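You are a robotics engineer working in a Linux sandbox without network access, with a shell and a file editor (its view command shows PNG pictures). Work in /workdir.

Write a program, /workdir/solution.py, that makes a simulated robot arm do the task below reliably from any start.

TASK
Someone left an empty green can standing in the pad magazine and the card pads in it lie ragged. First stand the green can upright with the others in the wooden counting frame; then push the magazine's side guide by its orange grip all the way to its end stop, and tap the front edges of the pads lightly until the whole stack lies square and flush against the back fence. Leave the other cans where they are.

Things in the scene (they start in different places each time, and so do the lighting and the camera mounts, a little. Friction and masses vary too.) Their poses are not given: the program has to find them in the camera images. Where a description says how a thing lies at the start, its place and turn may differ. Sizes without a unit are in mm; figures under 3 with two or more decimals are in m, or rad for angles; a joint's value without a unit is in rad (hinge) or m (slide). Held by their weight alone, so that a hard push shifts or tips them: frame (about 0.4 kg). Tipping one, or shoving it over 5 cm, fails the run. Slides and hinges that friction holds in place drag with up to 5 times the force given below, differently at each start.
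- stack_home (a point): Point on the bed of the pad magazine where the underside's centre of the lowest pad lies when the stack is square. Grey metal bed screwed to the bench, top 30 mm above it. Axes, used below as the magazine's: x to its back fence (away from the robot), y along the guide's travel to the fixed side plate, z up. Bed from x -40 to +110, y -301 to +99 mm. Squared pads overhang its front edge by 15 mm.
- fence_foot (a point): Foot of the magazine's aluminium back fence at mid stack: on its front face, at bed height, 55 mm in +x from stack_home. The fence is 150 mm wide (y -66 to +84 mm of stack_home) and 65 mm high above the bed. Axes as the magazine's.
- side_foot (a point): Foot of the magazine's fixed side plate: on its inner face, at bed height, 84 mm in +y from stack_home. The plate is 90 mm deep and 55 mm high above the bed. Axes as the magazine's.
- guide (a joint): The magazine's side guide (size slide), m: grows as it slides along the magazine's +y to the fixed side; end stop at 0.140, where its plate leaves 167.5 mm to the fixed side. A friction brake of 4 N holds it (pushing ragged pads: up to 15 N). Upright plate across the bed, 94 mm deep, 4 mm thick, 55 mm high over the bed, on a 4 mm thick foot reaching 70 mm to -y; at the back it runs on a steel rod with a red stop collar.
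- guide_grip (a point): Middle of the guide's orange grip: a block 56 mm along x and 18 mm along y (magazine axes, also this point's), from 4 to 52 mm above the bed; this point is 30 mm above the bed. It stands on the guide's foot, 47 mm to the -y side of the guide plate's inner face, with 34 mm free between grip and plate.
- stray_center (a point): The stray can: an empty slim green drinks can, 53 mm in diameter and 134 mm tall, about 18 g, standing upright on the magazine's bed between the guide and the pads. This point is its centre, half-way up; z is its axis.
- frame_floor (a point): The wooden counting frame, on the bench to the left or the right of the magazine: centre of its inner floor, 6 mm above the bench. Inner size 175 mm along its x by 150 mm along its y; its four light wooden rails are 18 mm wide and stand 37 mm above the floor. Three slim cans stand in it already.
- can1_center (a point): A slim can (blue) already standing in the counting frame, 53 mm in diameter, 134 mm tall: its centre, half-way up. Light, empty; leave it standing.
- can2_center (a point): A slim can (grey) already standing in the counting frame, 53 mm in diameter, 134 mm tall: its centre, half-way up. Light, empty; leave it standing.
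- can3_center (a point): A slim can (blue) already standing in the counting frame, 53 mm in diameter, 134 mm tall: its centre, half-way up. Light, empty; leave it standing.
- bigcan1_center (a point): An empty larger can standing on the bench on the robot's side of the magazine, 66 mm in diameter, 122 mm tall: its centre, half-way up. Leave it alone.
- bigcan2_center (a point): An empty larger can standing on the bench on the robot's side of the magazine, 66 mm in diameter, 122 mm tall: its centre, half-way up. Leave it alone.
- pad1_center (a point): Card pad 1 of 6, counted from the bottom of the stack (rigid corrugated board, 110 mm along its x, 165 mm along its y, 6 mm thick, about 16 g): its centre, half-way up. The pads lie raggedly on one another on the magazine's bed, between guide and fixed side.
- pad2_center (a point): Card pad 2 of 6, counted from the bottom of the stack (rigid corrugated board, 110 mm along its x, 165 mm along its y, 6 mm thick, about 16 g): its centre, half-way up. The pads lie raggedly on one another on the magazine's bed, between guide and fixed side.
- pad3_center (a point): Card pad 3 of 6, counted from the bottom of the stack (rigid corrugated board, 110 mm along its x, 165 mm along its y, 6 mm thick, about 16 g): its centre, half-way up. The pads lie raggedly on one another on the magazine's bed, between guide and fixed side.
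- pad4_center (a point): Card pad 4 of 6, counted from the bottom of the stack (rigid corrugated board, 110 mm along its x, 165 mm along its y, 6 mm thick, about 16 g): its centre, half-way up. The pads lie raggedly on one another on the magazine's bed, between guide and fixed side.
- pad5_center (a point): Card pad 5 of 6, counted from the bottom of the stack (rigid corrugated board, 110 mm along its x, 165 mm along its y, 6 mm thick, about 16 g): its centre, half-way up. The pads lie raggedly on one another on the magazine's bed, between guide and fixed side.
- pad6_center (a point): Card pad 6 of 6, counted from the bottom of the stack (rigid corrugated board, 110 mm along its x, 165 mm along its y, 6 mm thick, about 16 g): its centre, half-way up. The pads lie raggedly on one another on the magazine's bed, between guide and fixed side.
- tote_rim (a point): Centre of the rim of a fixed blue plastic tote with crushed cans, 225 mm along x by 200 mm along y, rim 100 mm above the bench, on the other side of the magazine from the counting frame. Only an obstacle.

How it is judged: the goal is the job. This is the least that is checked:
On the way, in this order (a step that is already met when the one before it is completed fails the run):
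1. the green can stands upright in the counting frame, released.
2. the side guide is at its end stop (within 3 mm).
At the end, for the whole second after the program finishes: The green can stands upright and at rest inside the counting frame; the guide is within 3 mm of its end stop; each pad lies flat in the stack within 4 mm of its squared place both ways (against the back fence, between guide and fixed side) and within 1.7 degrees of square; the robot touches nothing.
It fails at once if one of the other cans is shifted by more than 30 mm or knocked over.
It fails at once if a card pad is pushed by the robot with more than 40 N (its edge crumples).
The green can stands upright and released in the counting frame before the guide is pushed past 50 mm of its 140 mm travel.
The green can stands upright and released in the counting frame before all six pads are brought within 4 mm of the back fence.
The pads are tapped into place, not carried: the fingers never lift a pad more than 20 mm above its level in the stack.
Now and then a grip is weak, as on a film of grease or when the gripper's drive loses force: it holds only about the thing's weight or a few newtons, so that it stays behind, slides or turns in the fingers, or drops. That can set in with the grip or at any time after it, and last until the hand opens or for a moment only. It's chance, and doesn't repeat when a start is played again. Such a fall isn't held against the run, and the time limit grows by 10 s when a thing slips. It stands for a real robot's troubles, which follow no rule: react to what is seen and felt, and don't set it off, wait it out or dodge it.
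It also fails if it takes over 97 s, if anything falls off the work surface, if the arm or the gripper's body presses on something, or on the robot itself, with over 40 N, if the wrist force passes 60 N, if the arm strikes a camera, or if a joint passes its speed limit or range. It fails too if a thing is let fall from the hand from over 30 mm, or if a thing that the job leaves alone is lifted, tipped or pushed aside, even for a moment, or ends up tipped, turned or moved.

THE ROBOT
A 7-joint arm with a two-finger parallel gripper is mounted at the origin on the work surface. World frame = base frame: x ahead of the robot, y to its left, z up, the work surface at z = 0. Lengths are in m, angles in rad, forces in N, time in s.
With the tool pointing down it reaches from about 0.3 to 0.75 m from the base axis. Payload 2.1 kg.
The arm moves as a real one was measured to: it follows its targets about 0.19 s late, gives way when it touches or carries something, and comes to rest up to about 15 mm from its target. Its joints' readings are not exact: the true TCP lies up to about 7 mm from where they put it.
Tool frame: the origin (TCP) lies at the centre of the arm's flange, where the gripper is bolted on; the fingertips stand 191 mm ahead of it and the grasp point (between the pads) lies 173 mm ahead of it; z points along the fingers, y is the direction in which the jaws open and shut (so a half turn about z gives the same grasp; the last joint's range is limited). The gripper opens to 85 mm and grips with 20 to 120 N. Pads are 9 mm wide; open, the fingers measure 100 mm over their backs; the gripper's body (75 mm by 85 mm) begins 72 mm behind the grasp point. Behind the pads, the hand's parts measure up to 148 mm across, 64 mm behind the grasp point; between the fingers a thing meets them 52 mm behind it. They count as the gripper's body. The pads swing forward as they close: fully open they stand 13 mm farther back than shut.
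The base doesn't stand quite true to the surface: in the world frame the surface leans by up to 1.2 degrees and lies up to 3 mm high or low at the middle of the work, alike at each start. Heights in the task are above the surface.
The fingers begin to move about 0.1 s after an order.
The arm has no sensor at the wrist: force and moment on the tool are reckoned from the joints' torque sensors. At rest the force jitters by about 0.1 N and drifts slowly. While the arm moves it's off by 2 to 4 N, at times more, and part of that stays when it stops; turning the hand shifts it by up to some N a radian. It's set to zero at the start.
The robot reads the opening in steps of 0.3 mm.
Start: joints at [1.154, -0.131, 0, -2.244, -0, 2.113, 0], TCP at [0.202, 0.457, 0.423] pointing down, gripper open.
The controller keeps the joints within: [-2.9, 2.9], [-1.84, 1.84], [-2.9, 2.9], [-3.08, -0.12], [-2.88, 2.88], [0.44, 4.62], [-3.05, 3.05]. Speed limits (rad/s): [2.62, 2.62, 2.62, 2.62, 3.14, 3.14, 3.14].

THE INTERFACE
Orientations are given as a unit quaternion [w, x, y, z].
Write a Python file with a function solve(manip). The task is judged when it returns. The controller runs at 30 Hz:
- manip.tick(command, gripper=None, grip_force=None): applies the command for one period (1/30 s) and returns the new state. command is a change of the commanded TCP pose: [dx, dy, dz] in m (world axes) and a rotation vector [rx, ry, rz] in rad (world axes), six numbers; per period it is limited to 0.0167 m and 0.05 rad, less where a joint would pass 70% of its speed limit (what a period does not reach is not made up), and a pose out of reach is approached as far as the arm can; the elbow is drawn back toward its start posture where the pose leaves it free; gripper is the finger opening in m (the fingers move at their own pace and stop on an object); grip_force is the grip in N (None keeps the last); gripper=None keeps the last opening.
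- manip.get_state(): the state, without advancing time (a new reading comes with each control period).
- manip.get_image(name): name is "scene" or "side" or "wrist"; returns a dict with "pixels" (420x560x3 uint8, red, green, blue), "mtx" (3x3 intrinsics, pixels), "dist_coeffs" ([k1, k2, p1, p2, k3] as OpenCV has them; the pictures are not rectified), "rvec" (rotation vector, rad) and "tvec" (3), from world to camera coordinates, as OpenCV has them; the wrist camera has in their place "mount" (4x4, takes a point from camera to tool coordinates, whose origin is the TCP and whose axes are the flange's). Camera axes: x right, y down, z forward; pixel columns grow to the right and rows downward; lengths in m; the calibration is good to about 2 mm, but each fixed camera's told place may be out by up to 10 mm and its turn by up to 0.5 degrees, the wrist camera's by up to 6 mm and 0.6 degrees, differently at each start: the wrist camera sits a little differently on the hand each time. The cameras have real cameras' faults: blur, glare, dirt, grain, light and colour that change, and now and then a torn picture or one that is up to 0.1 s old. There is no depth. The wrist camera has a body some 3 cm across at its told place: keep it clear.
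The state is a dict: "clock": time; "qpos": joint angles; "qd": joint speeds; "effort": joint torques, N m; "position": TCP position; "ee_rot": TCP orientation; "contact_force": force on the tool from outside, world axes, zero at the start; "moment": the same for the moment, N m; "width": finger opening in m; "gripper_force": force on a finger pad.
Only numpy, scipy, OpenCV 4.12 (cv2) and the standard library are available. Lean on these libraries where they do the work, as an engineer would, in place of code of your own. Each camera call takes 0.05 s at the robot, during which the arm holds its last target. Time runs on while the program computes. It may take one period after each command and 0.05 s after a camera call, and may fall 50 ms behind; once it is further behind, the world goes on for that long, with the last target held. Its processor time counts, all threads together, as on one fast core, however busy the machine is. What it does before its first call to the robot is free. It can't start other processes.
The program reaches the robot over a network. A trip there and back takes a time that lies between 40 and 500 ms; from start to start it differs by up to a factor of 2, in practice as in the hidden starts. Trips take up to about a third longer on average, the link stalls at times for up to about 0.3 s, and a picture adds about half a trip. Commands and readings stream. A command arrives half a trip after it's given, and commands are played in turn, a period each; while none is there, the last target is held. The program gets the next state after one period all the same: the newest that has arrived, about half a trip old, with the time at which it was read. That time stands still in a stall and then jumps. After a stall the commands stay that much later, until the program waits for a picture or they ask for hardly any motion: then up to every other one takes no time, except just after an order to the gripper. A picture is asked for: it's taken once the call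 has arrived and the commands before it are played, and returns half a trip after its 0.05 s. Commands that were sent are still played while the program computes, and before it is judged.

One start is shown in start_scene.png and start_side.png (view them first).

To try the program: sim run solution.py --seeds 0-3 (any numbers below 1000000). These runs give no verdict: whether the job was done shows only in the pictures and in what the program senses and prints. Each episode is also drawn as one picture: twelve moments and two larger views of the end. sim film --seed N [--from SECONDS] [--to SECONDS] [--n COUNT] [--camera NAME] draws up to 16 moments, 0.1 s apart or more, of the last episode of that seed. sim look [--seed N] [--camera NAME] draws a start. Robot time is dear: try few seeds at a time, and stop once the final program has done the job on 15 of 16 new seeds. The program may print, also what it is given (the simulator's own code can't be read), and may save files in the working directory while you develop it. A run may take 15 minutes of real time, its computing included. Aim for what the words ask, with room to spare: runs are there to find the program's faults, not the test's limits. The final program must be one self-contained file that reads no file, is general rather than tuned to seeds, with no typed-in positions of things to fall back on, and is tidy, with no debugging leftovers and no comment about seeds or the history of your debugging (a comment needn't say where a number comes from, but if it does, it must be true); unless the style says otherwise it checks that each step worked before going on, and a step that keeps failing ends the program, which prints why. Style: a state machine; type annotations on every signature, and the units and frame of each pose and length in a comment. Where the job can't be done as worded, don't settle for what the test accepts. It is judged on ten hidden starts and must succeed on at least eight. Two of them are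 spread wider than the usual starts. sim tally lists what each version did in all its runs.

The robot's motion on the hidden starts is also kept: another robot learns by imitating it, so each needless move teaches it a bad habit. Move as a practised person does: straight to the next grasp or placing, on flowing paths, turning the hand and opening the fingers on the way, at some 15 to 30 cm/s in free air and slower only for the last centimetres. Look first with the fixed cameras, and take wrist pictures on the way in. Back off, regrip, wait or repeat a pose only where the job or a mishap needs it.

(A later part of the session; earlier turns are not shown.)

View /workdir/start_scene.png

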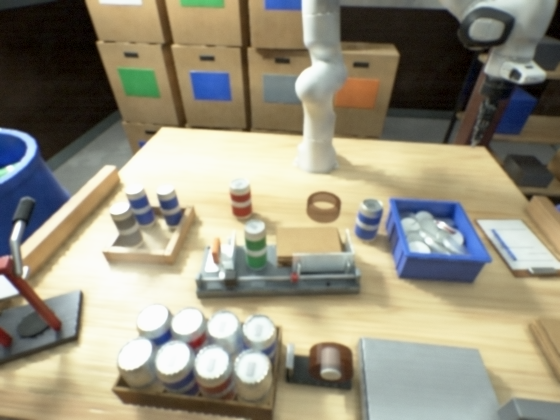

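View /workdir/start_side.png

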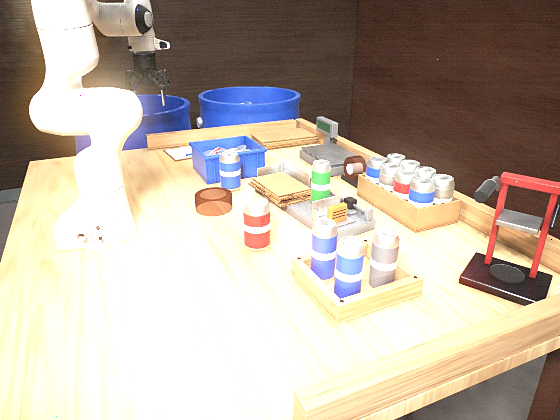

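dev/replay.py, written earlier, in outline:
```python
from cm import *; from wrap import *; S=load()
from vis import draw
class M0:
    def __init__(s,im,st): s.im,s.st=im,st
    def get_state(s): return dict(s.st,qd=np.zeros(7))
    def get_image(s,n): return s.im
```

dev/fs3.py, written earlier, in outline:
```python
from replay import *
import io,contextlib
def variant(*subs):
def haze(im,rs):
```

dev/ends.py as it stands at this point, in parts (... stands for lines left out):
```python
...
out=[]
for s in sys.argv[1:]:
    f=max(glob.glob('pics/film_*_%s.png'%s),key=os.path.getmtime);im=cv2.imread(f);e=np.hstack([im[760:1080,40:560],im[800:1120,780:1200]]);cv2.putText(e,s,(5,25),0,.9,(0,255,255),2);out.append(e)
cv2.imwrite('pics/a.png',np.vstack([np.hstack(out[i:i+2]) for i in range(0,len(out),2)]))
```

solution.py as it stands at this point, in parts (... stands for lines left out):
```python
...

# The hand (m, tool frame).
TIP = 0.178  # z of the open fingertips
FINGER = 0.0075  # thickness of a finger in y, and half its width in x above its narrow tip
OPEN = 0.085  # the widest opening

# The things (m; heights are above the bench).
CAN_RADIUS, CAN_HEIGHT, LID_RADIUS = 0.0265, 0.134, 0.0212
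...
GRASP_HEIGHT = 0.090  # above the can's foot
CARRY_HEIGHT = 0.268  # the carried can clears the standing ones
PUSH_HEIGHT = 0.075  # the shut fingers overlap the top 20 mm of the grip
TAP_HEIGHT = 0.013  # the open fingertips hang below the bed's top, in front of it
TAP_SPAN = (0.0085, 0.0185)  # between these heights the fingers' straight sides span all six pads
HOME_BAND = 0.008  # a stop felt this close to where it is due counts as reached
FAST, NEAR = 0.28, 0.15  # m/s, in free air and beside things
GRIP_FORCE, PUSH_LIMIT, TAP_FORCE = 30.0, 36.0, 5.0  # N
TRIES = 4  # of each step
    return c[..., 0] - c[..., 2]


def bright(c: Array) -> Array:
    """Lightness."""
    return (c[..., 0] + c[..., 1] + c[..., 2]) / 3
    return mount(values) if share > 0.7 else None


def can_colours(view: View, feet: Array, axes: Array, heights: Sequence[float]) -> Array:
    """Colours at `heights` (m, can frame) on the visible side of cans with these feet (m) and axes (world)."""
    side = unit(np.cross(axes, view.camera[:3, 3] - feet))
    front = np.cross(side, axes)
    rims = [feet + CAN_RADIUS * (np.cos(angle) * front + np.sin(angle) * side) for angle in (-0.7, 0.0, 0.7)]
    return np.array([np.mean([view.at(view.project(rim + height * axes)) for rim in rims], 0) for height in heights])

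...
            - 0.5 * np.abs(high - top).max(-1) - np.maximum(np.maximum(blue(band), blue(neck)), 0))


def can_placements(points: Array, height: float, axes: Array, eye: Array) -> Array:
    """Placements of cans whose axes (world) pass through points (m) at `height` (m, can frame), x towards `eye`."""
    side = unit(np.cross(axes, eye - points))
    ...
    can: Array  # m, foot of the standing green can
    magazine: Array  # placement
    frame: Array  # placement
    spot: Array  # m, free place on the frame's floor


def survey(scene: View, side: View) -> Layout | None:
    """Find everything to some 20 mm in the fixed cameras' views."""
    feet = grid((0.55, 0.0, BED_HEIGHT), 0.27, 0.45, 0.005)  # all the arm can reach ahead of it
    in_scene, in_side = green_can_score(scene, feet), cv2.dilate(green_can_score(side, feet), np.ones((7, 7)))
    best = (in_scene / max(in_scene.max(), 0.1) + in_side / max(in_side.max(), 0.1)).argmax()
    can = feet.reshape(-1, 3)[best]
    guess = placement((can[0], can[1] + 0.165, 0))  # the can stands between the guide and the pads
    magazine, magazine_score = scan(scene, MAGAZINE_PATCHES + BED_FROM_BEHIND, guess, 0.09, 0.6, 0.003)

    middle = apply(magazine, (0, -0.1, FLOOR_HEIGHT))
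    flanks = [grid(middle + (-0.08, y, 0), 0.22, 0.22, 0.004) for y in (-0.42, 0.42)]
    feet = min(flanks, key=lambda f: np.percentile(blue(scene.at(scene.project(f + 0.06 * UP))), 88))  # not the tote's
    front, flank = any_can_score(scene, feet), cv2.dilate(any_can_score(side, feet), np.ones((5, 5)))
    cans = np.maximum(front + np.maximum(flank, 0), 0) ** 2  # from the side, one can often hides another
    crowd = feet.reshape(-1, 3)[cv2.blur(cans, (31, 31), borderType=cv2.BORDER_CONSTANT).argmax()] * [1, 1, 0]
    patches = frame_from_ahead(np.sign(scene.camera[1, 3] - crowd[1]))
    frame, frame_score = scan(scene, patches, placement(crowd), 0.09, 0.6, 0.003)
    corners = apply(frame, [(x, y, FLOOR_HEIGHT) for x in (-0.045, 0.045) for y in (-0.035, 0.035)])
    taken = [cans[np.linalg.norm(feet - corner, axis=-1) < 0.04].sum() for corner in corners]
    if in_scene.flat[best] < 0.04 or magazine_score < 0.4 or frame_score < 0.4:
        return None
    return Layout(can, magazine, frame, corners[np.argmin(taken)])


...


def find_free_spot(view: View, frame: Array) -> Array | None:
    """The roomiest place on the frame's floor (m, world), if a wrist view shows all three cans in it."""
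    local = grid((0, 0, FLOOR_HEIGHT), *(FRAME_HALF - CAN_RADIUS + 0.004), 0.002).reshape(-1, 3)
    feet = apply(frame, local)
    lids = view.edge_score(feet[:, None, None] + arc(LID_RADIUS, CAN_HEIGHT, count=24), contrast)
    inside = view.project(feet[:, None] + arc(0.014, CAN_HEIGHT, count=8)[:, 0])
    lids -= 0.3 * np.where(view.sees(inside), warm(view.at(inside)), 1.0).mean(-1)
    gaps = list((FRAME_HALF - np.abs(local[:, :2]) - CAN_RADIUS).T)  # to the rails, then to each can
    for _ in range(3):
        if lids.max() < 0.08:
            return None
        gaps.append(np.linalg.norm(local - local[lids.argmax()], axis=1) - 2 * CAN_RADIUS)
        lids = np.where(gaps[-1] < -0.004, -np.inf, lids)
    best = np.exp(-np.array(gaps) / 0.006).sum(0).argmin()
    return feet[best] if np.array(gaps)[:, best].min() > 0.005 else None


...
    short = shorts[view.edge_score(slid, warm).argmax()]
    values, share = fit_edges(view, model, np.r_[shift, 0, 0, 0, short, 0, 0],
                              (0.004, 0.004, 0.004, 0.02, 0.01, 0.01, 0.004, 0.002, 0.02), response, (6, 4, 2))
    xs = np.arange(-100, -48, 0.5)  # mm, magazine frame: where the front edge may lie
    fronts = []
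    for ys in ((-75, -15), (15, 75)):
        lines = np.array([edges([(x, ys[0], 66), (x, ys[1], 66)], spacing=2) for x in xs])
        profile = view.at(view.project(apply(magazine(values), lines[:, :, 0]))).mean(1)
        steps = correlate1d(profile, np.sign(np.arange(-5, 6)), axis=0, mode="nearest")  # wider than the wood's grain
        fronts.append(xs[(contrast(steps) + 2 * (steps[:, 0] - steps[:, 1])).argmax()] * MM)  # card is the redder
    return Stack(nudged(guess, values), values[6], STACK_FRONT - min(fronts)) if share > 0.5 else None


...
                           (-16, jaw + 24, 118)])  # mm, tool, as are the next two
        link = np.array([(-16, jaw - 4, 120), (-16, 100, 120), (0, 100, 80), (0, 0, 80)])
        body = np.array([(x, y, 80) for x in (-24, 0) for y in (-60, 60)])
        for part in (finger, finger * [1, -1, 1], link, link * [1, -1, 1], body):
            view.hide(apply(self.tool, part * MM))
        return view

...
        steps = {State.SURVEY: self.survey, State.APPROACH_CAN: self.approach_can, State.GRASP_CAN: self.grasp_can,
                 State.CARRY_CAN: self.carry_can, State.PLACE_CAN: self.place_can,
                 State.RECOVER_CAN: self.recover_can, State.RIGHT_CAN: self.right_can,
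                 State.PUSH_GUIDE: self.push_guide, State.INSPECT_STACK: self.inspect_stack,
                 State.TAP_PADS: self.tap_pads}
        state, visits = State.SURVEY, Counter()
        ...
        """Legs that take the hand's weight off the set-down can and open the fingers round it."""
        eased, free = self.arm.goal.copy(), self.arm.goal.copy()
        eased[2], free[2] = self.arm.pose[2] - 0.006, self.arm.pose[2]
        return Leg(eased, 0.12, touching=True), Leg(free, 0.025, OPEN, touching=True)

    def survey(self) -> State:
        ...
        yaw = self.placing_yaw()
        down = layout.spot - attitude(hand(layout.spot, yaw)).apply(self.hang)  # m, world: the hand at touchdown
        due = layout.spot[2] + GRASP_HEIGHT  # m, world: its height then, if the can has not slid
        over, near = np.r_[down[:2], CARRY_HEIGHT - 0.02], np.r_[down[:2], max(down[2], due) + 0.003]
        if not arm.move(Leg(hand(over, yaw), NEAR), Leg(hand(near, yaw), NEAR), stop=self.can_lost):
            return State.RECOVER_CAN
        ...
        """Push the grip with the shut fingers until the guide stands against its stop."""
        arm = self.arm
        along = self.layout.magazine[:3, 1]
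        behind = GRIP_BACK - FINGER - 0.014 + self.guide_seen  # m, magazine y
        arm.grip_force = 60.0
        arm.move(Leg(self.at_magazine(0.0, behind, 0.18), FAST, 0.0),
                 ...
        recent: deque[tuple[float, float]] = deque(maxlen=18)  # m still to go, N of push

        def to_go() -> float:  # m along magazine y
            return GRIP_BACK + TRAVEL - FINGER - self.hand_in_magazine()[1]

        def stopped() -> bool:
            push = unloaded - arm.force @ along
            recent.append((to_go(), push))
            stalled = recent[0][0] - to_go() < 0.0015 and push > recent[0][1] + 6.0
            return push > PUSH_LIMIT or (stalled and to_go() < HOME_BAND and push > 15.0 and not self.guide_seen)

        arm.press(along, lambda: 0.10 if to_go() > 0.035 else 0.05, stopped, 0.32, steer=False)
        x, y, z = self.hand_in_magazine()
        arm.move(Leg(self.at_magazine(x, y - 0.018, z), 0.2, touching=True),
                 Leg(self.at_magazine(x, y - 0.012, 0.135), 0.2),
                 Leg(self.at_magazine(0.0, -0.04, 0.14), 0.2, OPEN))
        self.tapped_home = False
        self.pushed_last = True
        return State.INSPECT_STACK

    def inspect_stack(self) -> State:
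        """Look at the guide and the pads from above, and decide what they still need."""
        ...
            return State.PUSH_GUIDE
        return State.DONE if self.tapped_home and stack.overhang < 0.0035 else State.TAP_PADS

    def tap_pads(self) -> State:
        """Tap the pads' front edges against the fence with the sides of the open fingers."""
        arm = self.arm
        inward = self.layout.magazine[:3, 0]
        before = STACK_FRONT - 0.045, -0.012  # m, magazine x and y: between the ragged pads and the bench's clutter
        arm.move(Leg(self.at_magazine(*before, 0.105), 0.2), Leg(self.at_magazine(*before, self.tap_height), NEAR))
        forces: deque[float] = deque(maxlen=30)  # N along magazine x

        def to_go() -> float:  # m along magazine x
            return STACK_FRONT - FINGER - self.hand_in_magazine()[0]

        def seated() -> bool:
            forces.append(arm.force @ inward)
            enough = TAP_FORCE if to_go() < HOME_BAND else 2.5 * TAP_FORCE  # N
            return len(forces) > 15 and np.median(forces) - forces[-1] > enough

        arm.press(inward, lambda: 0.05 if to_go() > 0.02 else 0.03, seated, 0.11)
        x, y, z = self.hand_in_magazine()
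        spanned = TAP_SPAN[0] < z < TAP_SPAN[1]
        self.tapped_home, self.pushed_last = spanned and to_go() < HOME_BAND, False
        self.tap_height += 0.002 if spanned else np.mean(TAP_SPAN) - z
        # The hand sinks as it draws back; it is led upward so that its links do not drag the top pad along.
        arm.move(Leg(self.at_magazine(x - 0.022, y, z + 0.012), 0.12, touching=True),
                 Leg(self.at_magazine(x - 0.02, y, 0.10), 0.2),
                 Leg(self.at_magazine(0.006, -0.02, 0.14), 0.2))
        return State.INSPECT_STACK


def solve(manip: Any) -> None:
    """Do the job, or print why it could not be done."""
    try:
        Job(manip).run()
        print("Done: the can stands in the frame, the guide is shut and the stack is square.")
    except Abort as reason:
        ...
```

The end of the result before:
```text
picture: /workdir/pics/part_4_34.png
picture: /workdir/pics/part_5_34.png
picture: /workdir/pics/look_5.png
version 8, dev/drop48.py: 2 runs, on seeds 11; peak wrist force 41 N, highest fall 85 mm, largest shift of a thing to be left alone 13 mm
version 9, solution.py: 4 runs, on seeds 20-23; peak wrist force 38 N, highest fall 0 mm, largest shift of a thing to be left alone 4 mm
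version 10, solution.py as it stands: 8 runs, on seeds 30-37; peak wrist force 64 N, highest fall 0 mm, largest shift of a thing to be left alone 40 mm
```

View /workdir/pics/part_4_34.png

View /workdir/pics/part_5_34.png

View /workdir/pics/look_5.png

```bash
cd /workdir && sim tally
```

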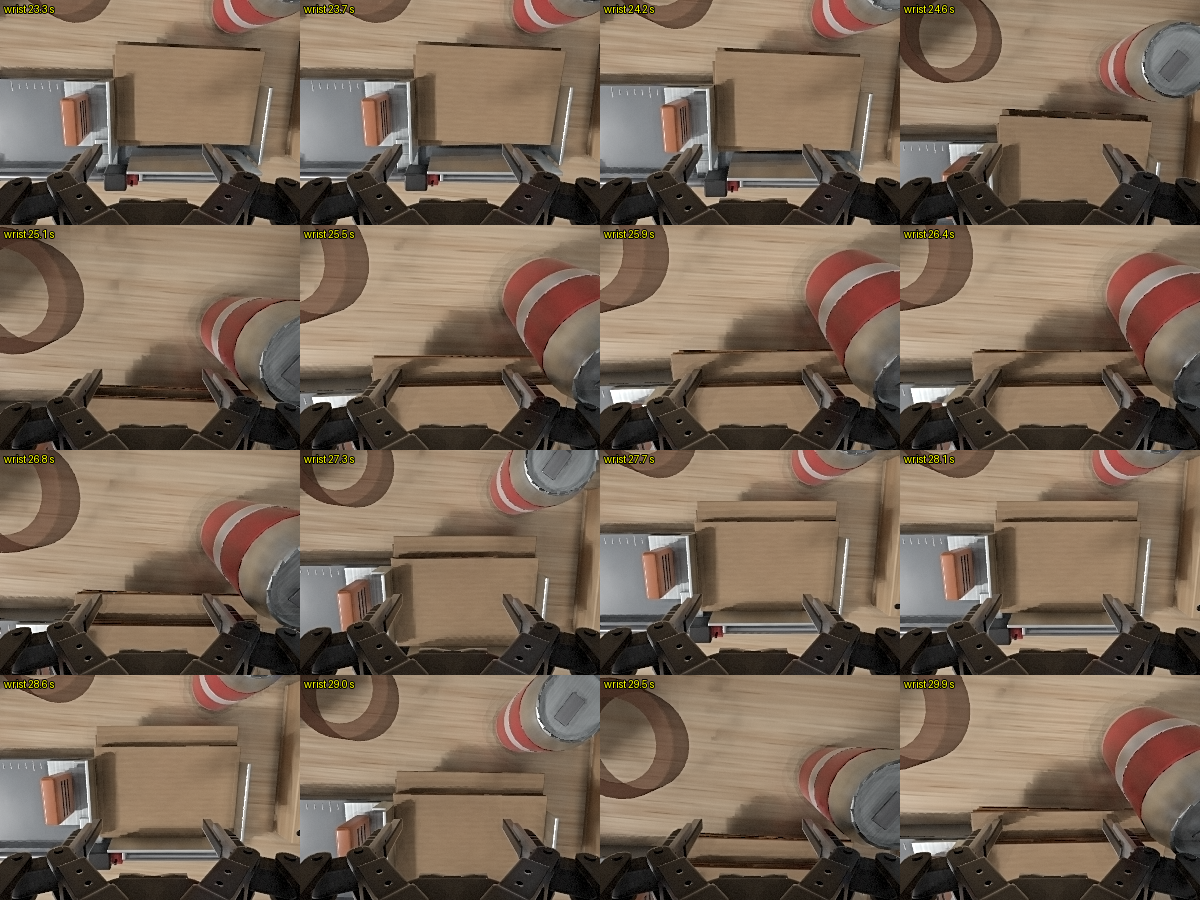

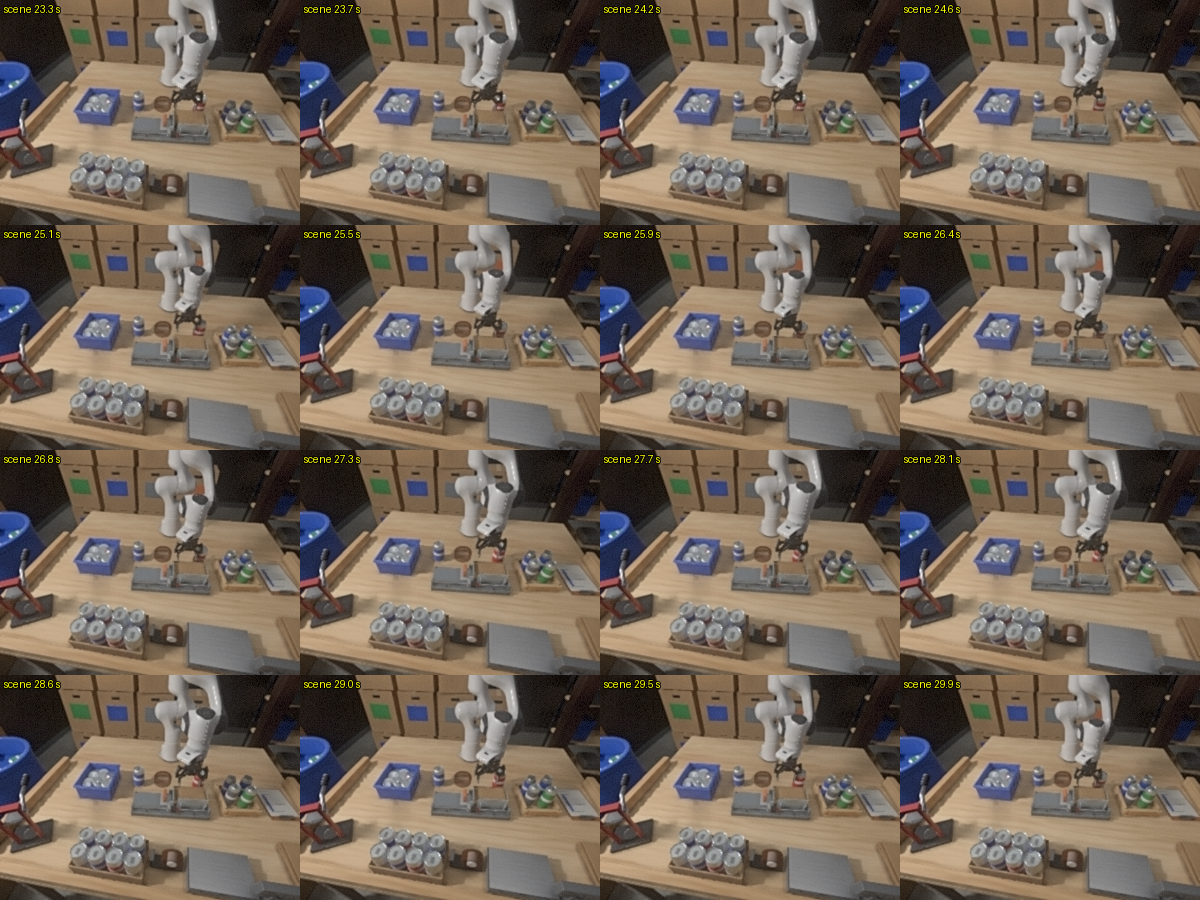

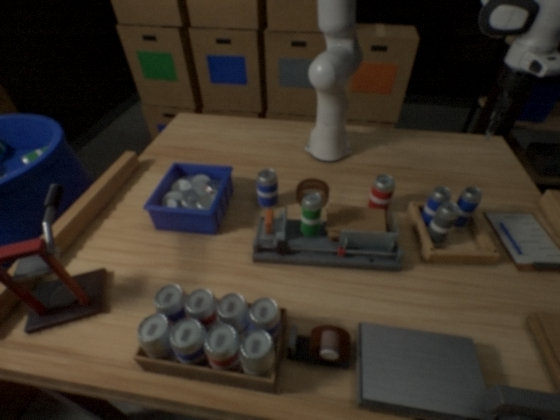

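```text
version 1, dev/grab.py: 8 runs, on seeds 0-7; peak wrist force 0 N, highest fall 0 mm, largest shift of a thing to be left alone 0 mm
version 2, dev/explore.py: 1 runs, on seeds 0; peak wrist force 1 N, highest fall 0 mm, largest shift of a thing to be left alone 0 mm
version 3, dev/draft.py: 1 runs, on seeds 0; peak wrist force 38 N, highest fall 7 mm, largest shift of a thing to be left alone 0 mm
version 4, dev/probe.py: 1 runs, on seeds 1; peak wrist force 38 N, highest fall 1 mm, largest shift of a thing to be left alone 0 mm
version 5, dev/go.py: 23 runs, on seeds 2-8,12-22; peak wrist force 42 N, highest fall 14 mm, largest shift of a thing to be left alone 2 mm
version 6, dev/drop3.py: 1 runs, on seeds 9; peak wrist force 30 N, highest fall 0 mm, largest shift of a thing to be left alone 0 mm
version 7, dev/drop22.py: 1 runs, on seeds 10; peak wrist force 31 N, highest fall 35 mm, largest shift of a thing to be left alone 0 mm
version 8, dev/drop48.py: 2 runs, on seeds 11; peak wrist force 41 N, highest fall 85 mm, largest shift of a thing to be left alone 13 mm
version 9, solution.py: 4 runs, on seeds 20-23; peak wrist force 38 N, highest fall 0 mm, largest shift of a thing to be left alone 4 mm
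version 10, solution.py as it stands: 8 runs, on seeds 30-37; peak wrist force 64 N, highest fall 0 mm, largest shift of a thing to be left alone 40 mm
```

```bash
cd /workdir && cat > dev/nb.py <<'E'
from replay import *
out=[]
def lids(v,F,n,guess=None):
    loc=S.grid((0,0,.006),.066,.054,.001).reshape(-1,3);feet=S.apply(F,loc);s=v.edge_score(feet[:,None,None]+S.arc(S.LID_RADIUS,.134,count=24),S.contrast);r=[]
    for c in ((-.05,-.04),(-.05,.04),(.035,-.04)):
        k=np.where(np.linalg.norm(loc[:,:2]-c,axis=1)<.03,s,-1).argmax();r.append(np.r_[loc[k,:2]*1e3,s[k]*100])
    return np.array(r)
for n in sys.argv[1:]:
    log,pics,mount,L=pickle.load(open(glob.glob('data/%s*'%n)[0],'rb'));R=[]
    for tag in('carry_can','place_can'):
        p=[p for p in pics if p[0]==tag][-1];a,v=wv(p,mount);F=S.find_frame(v,L['frame']);F=L['frame'] if F is None else F;R.append(lids(v,F,3))
        out.append(v.pixels[...,::-1])
    print(n,R[0].round().tolist(),(R[1]-R[0])[:,:2].round().tolist(),R[1][:,2].round())
    g=[l for l in log if l[0]=='place_can'];P=np.array([S.within(L['frame'],s['position']+Ro.from_quat(s['ee_rot'],scalar_first=True).apply([0,0,.178])) for _,s,*r in g])*1e3
    d=P[:,:2]-S.within(L['frame'],L['spot'])[:2]*1e3;print('   aside while low',d[P[:,2]<150].min(0).round(),d[P[:,2]<150].max(0).round(),'foot below tops',d[np.argmax(P[:,2]<232)].round(),'zmin',P[:,2].min().round())
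cv2.imwrite('pics/a.png',cv2.resize(grid(out,4),None,fx=.8,fy=.8,interpolation=cv2.INTER_AREA))
E
python3 dev/nb.py r020 r021 r022 r023 r024 r025 r026 r027
```

View /workdir/pics/a.png

```text
r020 [[-47.0, -42.0, 28.0], [-48.0, 43.0, 29.0], [53.0, -45.0, 28.0]] [[1.0, -1.0], [0.0, -1.0], [2.0, 0.0]] [24. 29. 25.]
   aside while low [-3. -6.] [ 4. -0.] foot below tops [-4. -1.] zmin 92.0
r021 [[-60.0, -43.0, 27.0], [-50.0, 42.0, 27.0], [22.0, -45.0, 26.0]] [[26.0, 27.0], [-1.0, -1.0], [-1.0, -2.0]] [14. 25. 26.]
   aside while low [-2. -2.] [6. 1.] foot below tops [-7. -6.] zmin 92.0
r022 [[-46.0, -43.0, 22.0], [-54.0, 36.0, 22.0], [39.0, -43.0, 23.0]] [[1.0, 0.0], [3.0, 9.0], [-1.0, -1.0]] [20. 26. 28.]
   aside while low [-1. -1.] [7. 3.] foot below tops [-6. -1.] zmin 94.0
r023 [[-45.0, -47.0, 29.0], [-49.0, 41.0, 30.0], [46.0, -50.0, 29.0]] [[1.0, 1.0], [-2.0, 0.0], [1.0, 1.0]] [21. 27. 28.]
   aside while low [-2. -4.] [3. 2.] foot below tops [ -4. -10.] zmin 92.0
r024 [[-47.0, -46.0, 29.0], [-54.0, 41.0, 28.0], [41.0, -46.0, 28.0]] [[-1.0, 0.0], [-2.0, -1.0], [0.0, -1.0]] [21. 27. 27.]
   aside while low [-3. -4.] [3. 1.] foot below tops [-6. -6.] zmin 92.0
r025 [[-47.0, -45.0, 28.0], [-54.0, 41.0, 28.0], [41.0, -47.0, 28.0]] [[-1.0, -1.0], [-2.0, -1.0], [0.0, 0.0]] [21. 27. 27.]
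   aside while low [-3. -5.] [3. 0.] foot below tops [-4. -6.] zmin 92.0
r026 [[-44.0, -45.0, 29.0], [-51.0, 44.0, 28.0], [47.0, -46.0, 29.0]] [[2.0, -2.0], [0.0, -1.0], [1.0, -3.0]] [19. 27. 29.]
   aside while low [-1. -3.] [3. 3.] foot below tops [ -4. -10.] zmin 94.0
r027 [[-46.0, -46.0, 28.0], [-48.0, 41.0, 29.0], [37.0, -48.0, 28.0]] [[2.0, 2.0], [-2.0, 4.0], [2.0, 3.0]] [19. 26. 27.]
   aside while low [-1. -0.] [7. 1.] foot below tops [-7. -2.] zmin 90.0
```

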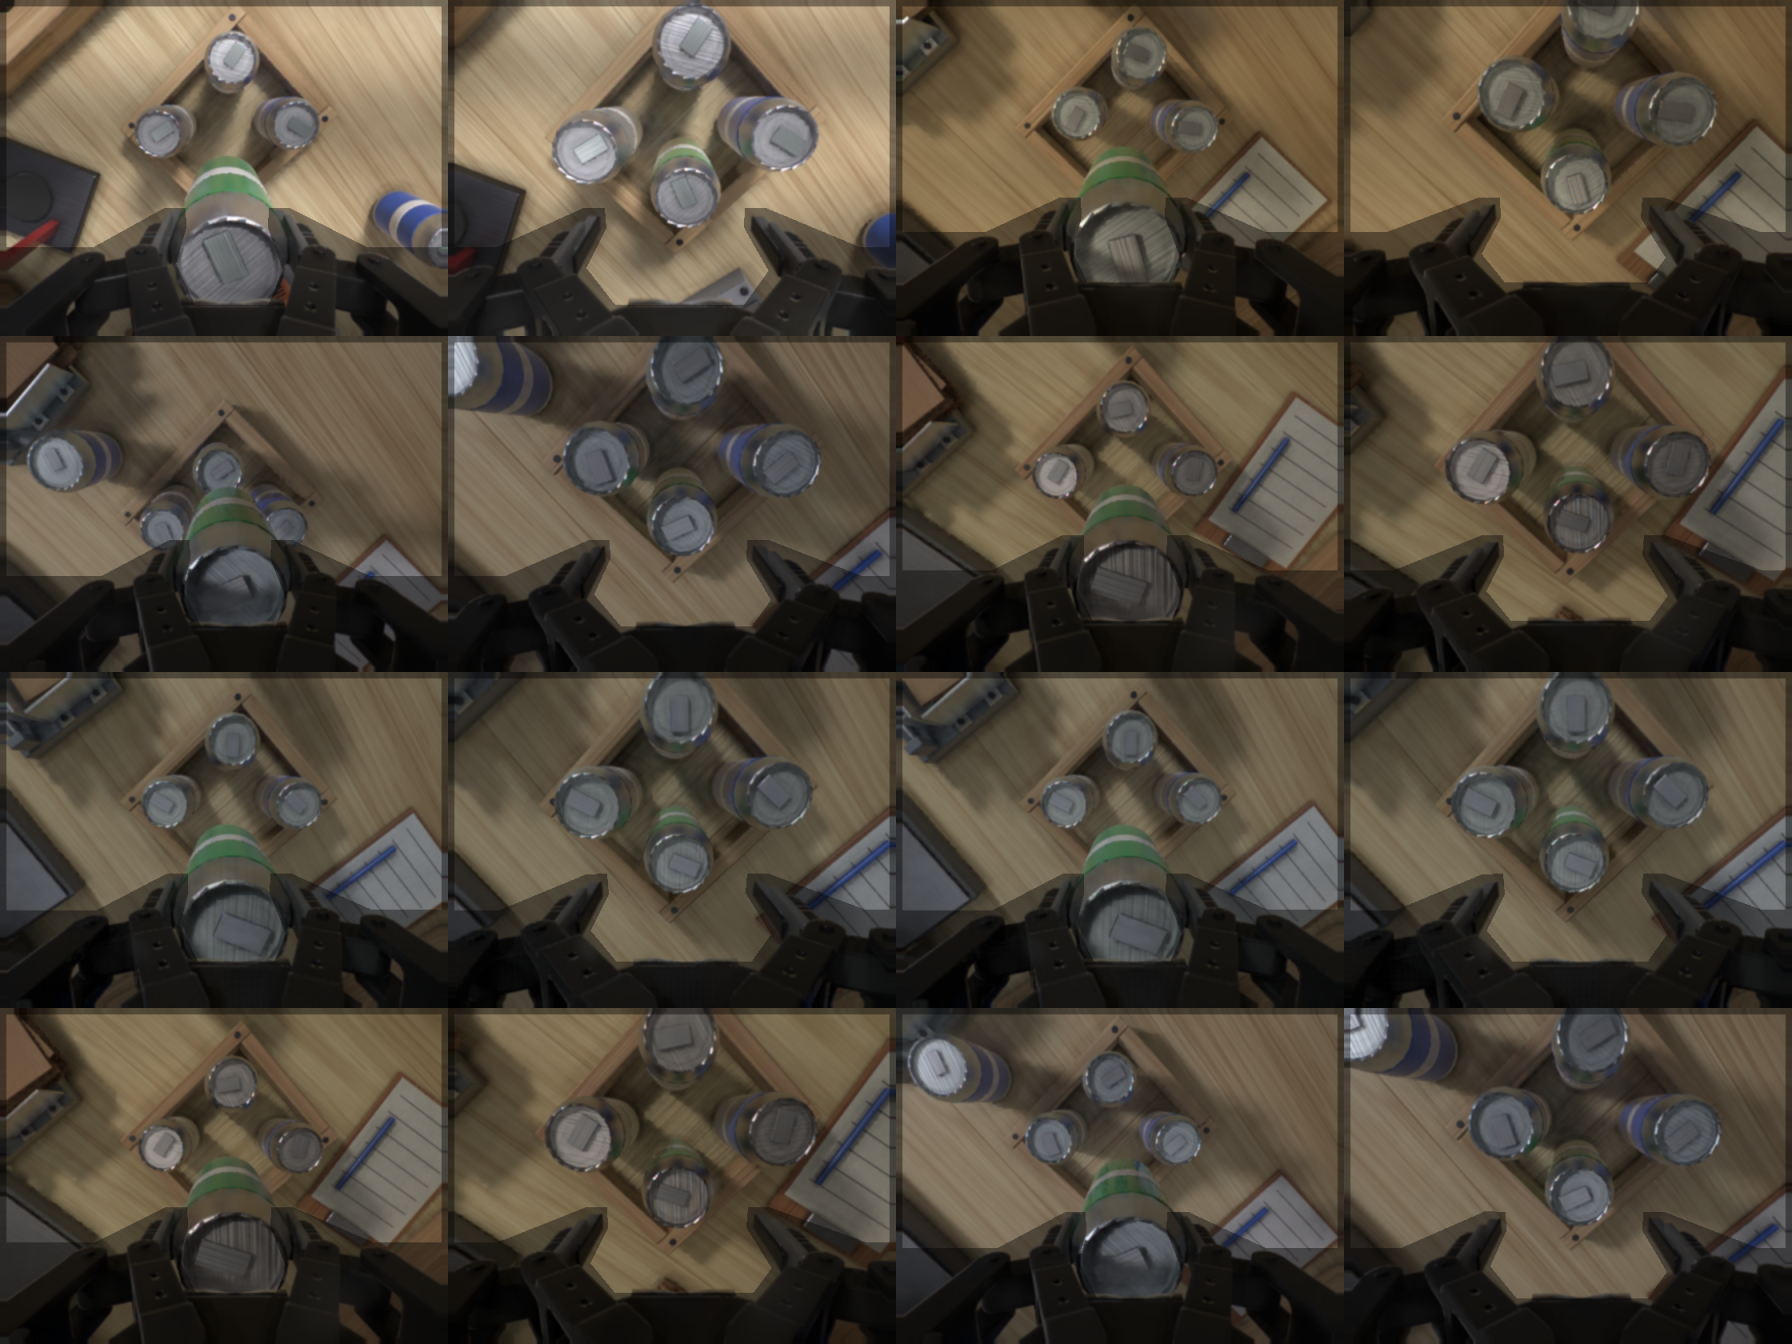

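```bash
cd /workdir && cp solution.py dev/sol_v10.py && python3 - <<'E'
s=open('solution.py').read()
def R(a,b):
    global s
    assert s.count(a)==1,a
    s=s.replace(a,b)
R('''FINGER = 0.0075  # thickness of a finger in y, and half its width in x above its narrow tip
OPEN = 0.085  # the widest opening
''','''SWING = 0.013  # how much farther ahead they stand when shut
FINGER_THICKNESS, FINGER_HALF_WIDTH = 0.0075, 0.011  # in y, and in x above the narrow tip
OPEN, AJAR = 0.085, 0.074  # the widest opening, and one that just frees the can
''')
R("LABEL = (","BIG_CAN_RADIUS = 0.033\nLABEL = (")
R('''TAP_HEIGHT = 0.013  # the open fingertips hang below the bed's top, in front of it
TAP_SPAN = (0.0085, 0.0185)  # between these heights the fingers' straight sides span all six pads
HOME_BAND = 0.008  # a stop felt this close to where it is due counts as reached
''','''TAP_HEIGHT = 0.026  # the shut fingertips hang below the bed's top, in front of it
TAP_SPAN = (0.0215, 0.0315)  # between these heights the fingers' straight sides span all six pads
TAP_START = STACK_FRONT - 0.047  # magazine x, clear of the ragged pads
GUIDE_BAND, FENCE_BAND = 0.008, 0.005  # a stop felt this close to where it is due counts as reached
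''')
R('''def can_colours(view: View, feet: Array, axes: Array, heights: Sequence[float]) -> Array:''',
  '''def can_colours(view: View, feet: Array, axes: Array, heights: Sequence[float], radius: float = CAN_RADIUS) -> Array:''')
R("rims = [feet + CAN_RADIUS *","rims = [feet + radius *")
R('''def can_placements(''','''def big_can_score(view: View, feet: Array, tint: Feature) -> Array:
    """How well a larger can, with a white band on a label of this tint, shows at feet (m, world)."""
    foot, low, band, high, top, neck = tint(can_colours(view, feet, UP, (0.022, 0.042, 0.0615, 0.079, 0.092, 0.112),
                                                        BIG_CAN_RADIUS))
    return np.minimum(high, top) + 0.25 * (foot + low) - 0.5 * band - np.maximum(band, neck)


def can_placements(''')
R('''    spot: Array  # m, free place on the frame's floor
''','''    spot: Array  # m, free place on the frame's floor
    lane: float  # m, magazine y at which the pads can be tapped


def find_lane(scene: View, magazine: Array) -> float:
    """The magazine y (m) nearest the pads' middle at which the tapping hand passes well clear of the larger cans."""
    local = grid((-0.18, -0.03, 0), 0.1, 0.2, 0.003)
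    lanes = np.arange(-0.055, 0.056, 0.005)  # m, in front of the fence
    room = np.full(len(lanes), 0.035)  # m; more than this is not needed
    for tint in (red, blue):
        score = big_can_score(scene, apply(magazine, local), tint)
        if score.max() > 0.12:
            x, y, _ = local.reshape(-1, 3)[score.argmax()]
            behind, aside = max(TAP_START - 0.01 - x, 0.0), np.abs(lanes - y)
            body = np.hypot(behind, aside) - 0.043
            knuckles = np.hypot(max(behind - 0.015, 0.0), np.maximum(aside - 0.063, 0.0))
            room = np.minimum(room, np.minimum(body, knuckles) - BIG_CAN_RADIUS)
    return float(lanes[(room - 0.01 * np.abs(lanes)).argmax()])
''')
R("corners[np.argmin(taken)])","corners[np.argmin(taken)], find_lane(scene, magazine))")
R('''  # to the rails, then to each can
''','''  # to the rails, then to each can
    jaw = np.c_[-np.sign(local[:, :2].prod(1)), np.ones(len(local))] * (AJAR + FINGER_THICKNESS) / np.sqrt(8)
''')
R('''        gaps.append(np.linalg.norm(local - local[lids.argmax()], axis=1) - 2 * CAN_RADIUS)
''','''        apart = (local - local[lids.argmax()])[:, :2]
        gaps += [np.linalg.norm(apart + s * jaw, axis=1) - CAN_RADIUS - FINGER_HALF_WIDTH for s in (-1, 1)]
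        gaps.append(np.linalg.norm(apart, axis=1) - 2 * CAN_RADIUS)
''')
R('''    """The roomiest place on the frame's floor (m, world), if a wrist view shows all three cans in it."""''',
  '''    """The place on the frame's floor (m, world) with most room for can and fingers, if all three cans in it show."""''')
R("Leg(free, 0.025, OPEN, touching=True)","Leg(free, 0.025, AJAR, touching=True)")
R("CARRY_HEIGHT - 0.02], np.r_","CARRY_HEIGHT - 0.005], np.r_")
R("GRIP_BACK - FINGER - 0.014","GRIP_BACK - FINGER_THICKNESS - 0.014")
R("TRAVEL - FINGER - self","TRAVEL - FINGER_THICKNESS - self")
R("stalled and to_go() < HOME_BAND","stalled and to_go() < GUIDE_BAND")
R("Leg(self.at_magazine(0.0, -0.04, 0.14), 0.2, OPEN))","Leg(self.at_magazine(0.0, -0.04, 0.14), 0.2))")
R('''        for part in (finger, finger * [1, -1, 1], link, link * [1, -1, 1], body):
''','''        finger[:, 2] += SWING / MM * (1 - (self.state["width"] / OPEN) ** 2)
        for part in (finger, finger * [1, -1, 1], link, link * [1, -1, 1], body):
''')
a=s.index("    def tap_pads");b=s.index("def solve(")
s=s[:a]+'''    def tap_pads(self) -> State:
        """Tap the pads' front edges against the fence with the side of the shut fingers."""
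        arm, lane = self.arm, self.layout.lane
        inward = self.layout.magazine[:3, 0]
        above, unloaded = self.at_magazine(TAP_START, lane, 0.115), arm.force[2]
        if not arm.move(Leg(above, 0.2), Leg(self.at_magazine(TAP_START, lane, self.tap_height), NEAR),
                        stop=lambda: arm.force[2] > unloaded + 15):
            arm.move(Leg(above, FAST, touching=True))
            raise Abort("something stands in the hand's way in front of the pads")
        forces: deque[float] = deque(maxlen=30)  # N along magazine x

        def to_go() -> float:  # m along magazine x
            return STACK_FRONT - FINGER_HALF_WIDTH - self.hand_in_magazine()[0]

        def seated() -> bool:
            forces.append(arm.force @ inward)
            enough = TAP_FORCE if to_go() < FENCE_BAND else 2.5 * TAP_FORCE  # N
            return len(forces) > 15 and np.median(forces) - forces[-1] > enough

        arm.press(inward, lambda: 0.05 if to_go() > 0.016 else 0.03, seated, 0.11)
        x, y, z = self.hand_in_magazine()
        spanned = TAP_SPAN[0] < z < TAP_SPAN[1]
        self.tapped_home, self.pushed_last = spanned and to_go() < FENCE_BAND, False
        self.tap_height += 0.002 if spanned else np.clip(np.mean(TAP_SPAN) - z, -0.005, 0.005)
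        # The hand sinks as it draws back; it is led upward so that its links do not drag the top pad along.
        arm.move(Leg(self.at_magazine(x - 0.022, y, z + 0.012), 0.12, touching=True),
                 Leg(self.at_magazine(x - 0.02, y, 0.113), 0.2),
                 Leg(self.at_magazine(0.006, -0.02, 0.14), 0.2))
        return State.INSPECT_STACK


'''+s[b:]
R('''        fronts.append(xs[(contrast(steps) + 2 * (steps[:, 0] - steps[:, 1])).argmax()] * MM)  # card is the redder
''','''        fronts.append(xs[(contrast(steps) + 2 * ruddy(steps)).argmax()] * MM)  # the strongest edge
        middle = (ruddy(profile[:12]).mean() + ruddy(profile[-6:]).mean()) / 2
        fronts.append(xs[np.cumsum(ruddy(profile) - middle).argmin()] * MM)  # where the bench ends and card begins
''')
R('''def bright(c''','''def ruddy(c: Array) -> Array:
    """Higher on card than on the bench."""
    return c[..., 0] - c[..., 1]


def bright(c''')
R("np.arange(-100, -48, 0.5)","np.arange(-105, -48, 0.5)")
open('solution.py','w').write(s)
E
cat > dev/ln.py <<'E'
from fs3 import *
m=variant(("            behind, aside =","            CANS.append((x,y,score.max()));behind, aside ="),("MM = 1e-3","MM = 1e-3;CANS=[]"),("    return float(lanes[(room","    CANS.append((room.max(),0,0))\n    return float(lanes[(room"),("    return Stack(nudged","    CANS.append(fronts)\n    return Stack(nudged"),("    return feet[best] if np.array(gaps)","    CANS.append((np.array(gaps)[:,best],local[best]))\n    return feet[best] if np.array(gaps)"))
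fv=lambda p:m.View(p,np.linalg.inv(m.placement(p['tvec'],p['rvec'])));seen=set();out=[]
for f in sorted(glob.glob('data/r*'))[::-1]:
    log,pics,mount,LL=pickle.load(open(f,'rb'));o=f[5:9]
    if LL is None: continue
    m.CANS.clear();v=fv(pics[0][2]);L=m.survey(v,fv(pics[1][2]));C=list(m.CANS);o+=' lane %.0f room %.0f '%(L.lane*1e3,C[-1][0]*1e3)+str([(round(x*1e3),round(y*1e3),round(float(s),2)) for x,y,s in C[:-1]])
    for p in pics:
        if p[0]=='inspect_stack': m.CANS.clear();m.find_stack(wv(p,mount)[1],pickle.loads(p[4])['magazine']);o+=' '+str((-55-np.array(m.CANS[0])*1e3).round(1).tolist())
    P=[p for p in pics if p[0]=='carry_can']
    if P:
        a,w=wv(P[-1],mount);c=m.find_held_can(w,a.tool);w.hide(m.apply(c,np.concatenate([m.arc(.0285,z) for z in (0,.134)])));m.CANS.clear();m.find_free_spot(w,LL['frame'])
        if m.CANS: g,l=m.CANS[0];o+=' rails %s min %.0f at %s'%((g[:2]*1e3).round(),g[2:].min()*1e3,(l[:2]*1e3).round())
    print(o)
    if f[10:] in seen: continue
    seen.add(f[10:]);v.pixels=pics[0][2]['pixels'];v.pixels=np.uint8(np.clip(np.exp(v.colours)/np.percentile(np.exp(v.colours),99)*255,0,255))
    im=draw(v,np.concatenate([m.arc(.001,0)]+[m.apply(L.magazine,m.arc(.033,z)+(x,y,0)) for x,y,s in C[:-1] for z in (0,.122)]));u=(v.project(m.apply(L.magazine,np.array([(-.17,-.03,.05)])))[0]*2).astype(int);out.append(im[u[1]-90:u[1]+90,u[0]-210:u[0]+210])
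cv2.imwrite('pics/a.png',grid(out,4))
E
python3 dev/ln.py
```

View /workdir/pics/a.png

```text
r027 lane -0 room 35 [(-130, -209, 0.42), (-97, -200, 0.2)] [17.5, 18.0, 18.0, 18.5] [1.5, 2.0, 0.0, 1.5] rails [20. 19.] min 22 at [41. 30.]
r026 lane -0 room 35 [(-229, 37, 0.44), (-259, 37, 0.32)] [14.5, 14.5, 11.5, 14.0] [0.5, 1.0, 1.5, 2.5] rails [20. 17.] min 17 at [41. 32.]
r025 lane -0 room 35 [(-217, 133, 1.13), (-190, 127, 1.31)] [22.0, 22.0, 24.0, 24.5] [1.5, 2.0, 0.5, 1.0] rails [22. 17.] min 19 at [39. 32.]
r024 lane -0 room 35 [(-217, 133, 1.13), (-190, 127, 1.31)] [23.0, 23.0, 25.5, 26.0] [13.5, 14.0, 14.0, 14.5] [1.0, 1.0, 1.0, 1.5] rails [22. 17.] min 19 at [39. 32.]
r023 lane -0 room 35 [(-229, 37, 0.44), (-259, 37, 0.32)] [14.5, 14.5, 11.5, 14.5] [6.5, 6.5, 5.5, 6.0] [1.5, 1.5, 1.0, 2.5] rails [20. 17.] min 18 at [41. 32.]
r022 lane -0 room 35 [(-130, -209, 0.42), (-97, -200, 0.2)] [8.0, 17.5, 17.0, 17.5] [0.5, 1.5, 1.0, 2.0] rails [24. 19.] min 20 at [37. 30.]
r021 lane -0 room 35 [(-217, 127, 0.81), (-190, 121, 0.82)] [21.5, 22.5, 15.0, 21.0] [3.0, 3.0, 0.5, 1.0] rails [22. 21.] min 23 at [39. 28.]
r020 lane -0 room 35 [] [26.0, 26.5, 26.0, 26.0] [2.0, 2.0, 1.0, 1.0] rails [18. 15.] min 15 at [43. 34.]
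r019 lane -0 room 35 [(-229, 13, 0.54), (-262, 13, 0.4)] [19.5, 19.5, 18.5, 18.5] [2.5, 2.0, 1.0, 1.5] rails [22. 19.] min 20 at [39. 30.]
r018 lane -55 room 24 [(-169, 67, 0.75), (-139, 64, 0.86)] [26.0, 26.5, 24.5, 23.5] [1.5, 2.0, 1.0, 1.0] rails [24. 19.] min 22 at [37. 30.]
r017 lane -0 room 35 [(-217, 127, 0.81), (-190, 121, 0.82)]
r015 lane -30 room 35 [(-241, 25, 0.75), (-211, 22, 0.8)] [24.5, 24.5, 22.0, 22.5] [1.0, 1.5, 1.5, 2.0] rails [20. 23.] min 24 at [41. 26.]
r014 lane -0 room 35 [(-229, -182, 0.65), (-202, -173, 0.75)] [22.0, 22.5, 19.0, 19.5] [1.0, 1.0, 1.0, 1.0] rails [18. 15.] min 17 at [43. 34.]
r013 lane -55 room 25 [(-205, 43, 0.35), (-175, 40, 0.31)] [23.0, 23.5, 25.0, 25.0] [2.5, 2.5, 1.0, 1.0] rails [18. 17.] min 18 at [43. 32.]
r012 lane -45 room 35 [(-217, 52, 0.79), (-190, 46, 0.73)] [28.5, 28.5, 26.0, 26.5] [1.5, 2.0, 2.5, 3.0] rails [18. 15.] min 17 at [43. 34.]
r011 lane -20 room 35 [(-202, 97, 0.78), (-172, 94, 0.87)] [26.5, 26.5, 26.0, 26.5] [4.0, 4.5, 3.0, 3.5] [2.5, 2.0, 1.0, 1.0] rails [22. 19.] min 24 at [39. 30.]
r010 lane -20 room 35 [(-202, 97, 0.78), (-172, 94, 0.87)]
r009 lane -0 room 35 [(-268, 115, 0.82), (-238, 112, 0.76)] [33.0, 33.5, 30.5, 31.0] [2.5, 3.0, 2.5, 3.5] rails [20. 17.] min 18 at [41. 32.]
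r008 lane -0 room 35 [(-202, -197, 0.26), (-229, -206, 0.29)] [25.5, 25.5, 25.5, 25.5] [1.5, 1.5, 1.5, 1.5] rails [22. 19.] min 22 at [39. 30.]
r007 lane -20 room 35 [(-175, 118, 0.75), (-145, 109, 0.72)] [29.5, 29.5, 29.0, 29.0] [1.0, 1.0, 1.5, 1.5] rails [22. 17.] min 17 at [39. 32.]
r006 lane -0 room 35 [(-271, 142, 0.75), (-241, 136, 0.69)] [29.0, 29.0, 24.5, 24.0] [1.0, 0.5, 1.0, 0.0] rails [26. 21.] min 24 at [35. 28.]
r005 lane -55 room 35 [(-169, 82, 1.09), (-139, 76, 0.97)] [16.5, 15.5, 11.5, 14.5] [1.0, 1.0, 1.5, 8.5] rails [22. 19.] min 22 at [39. 30.]
r004 lane -55 room 32 [(-160, 64, 0.62), (-193, 70, 0.52)] [27.0, 27.5, 24.0, 24.5] [3.0, 3.0, 1.5, 2.0] rails [24. 19.] min 21 at [37. 30.]
r003 lane -0 room 35 [(-256, 142, 0.15), (-244, -65, 0.22)] [29.5, 30.0, 31.5, 31.5] [3.0, 2.5, 2.0, 2.5] rails [20. 17.] min 21 at [41. 32.]
r002 lane -0 room 35 [(-169, 133, 0.63), (-196, 142, 0.51)] [25.0, 25.0, 22.0, 22.0] [3.5, 3.5, 2.5, 2.5] rails [22. 15.] min 17 at [39. 34.]
r001 lane -0 room 35 [(-265, 43, 0.8), (-235, 43, 0.78)] rails [20. 19.] min 19 at [41. 30.]
r000 lane -50 room 35 [(-115, 82, 0.37), (-139, 97, 0.32)] [18.0, 18.0, 18.0, 17.5] [1.5, 2.0, 1.5, 2.0] rails [20. 17.] min 21 at [41. 32.]
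```

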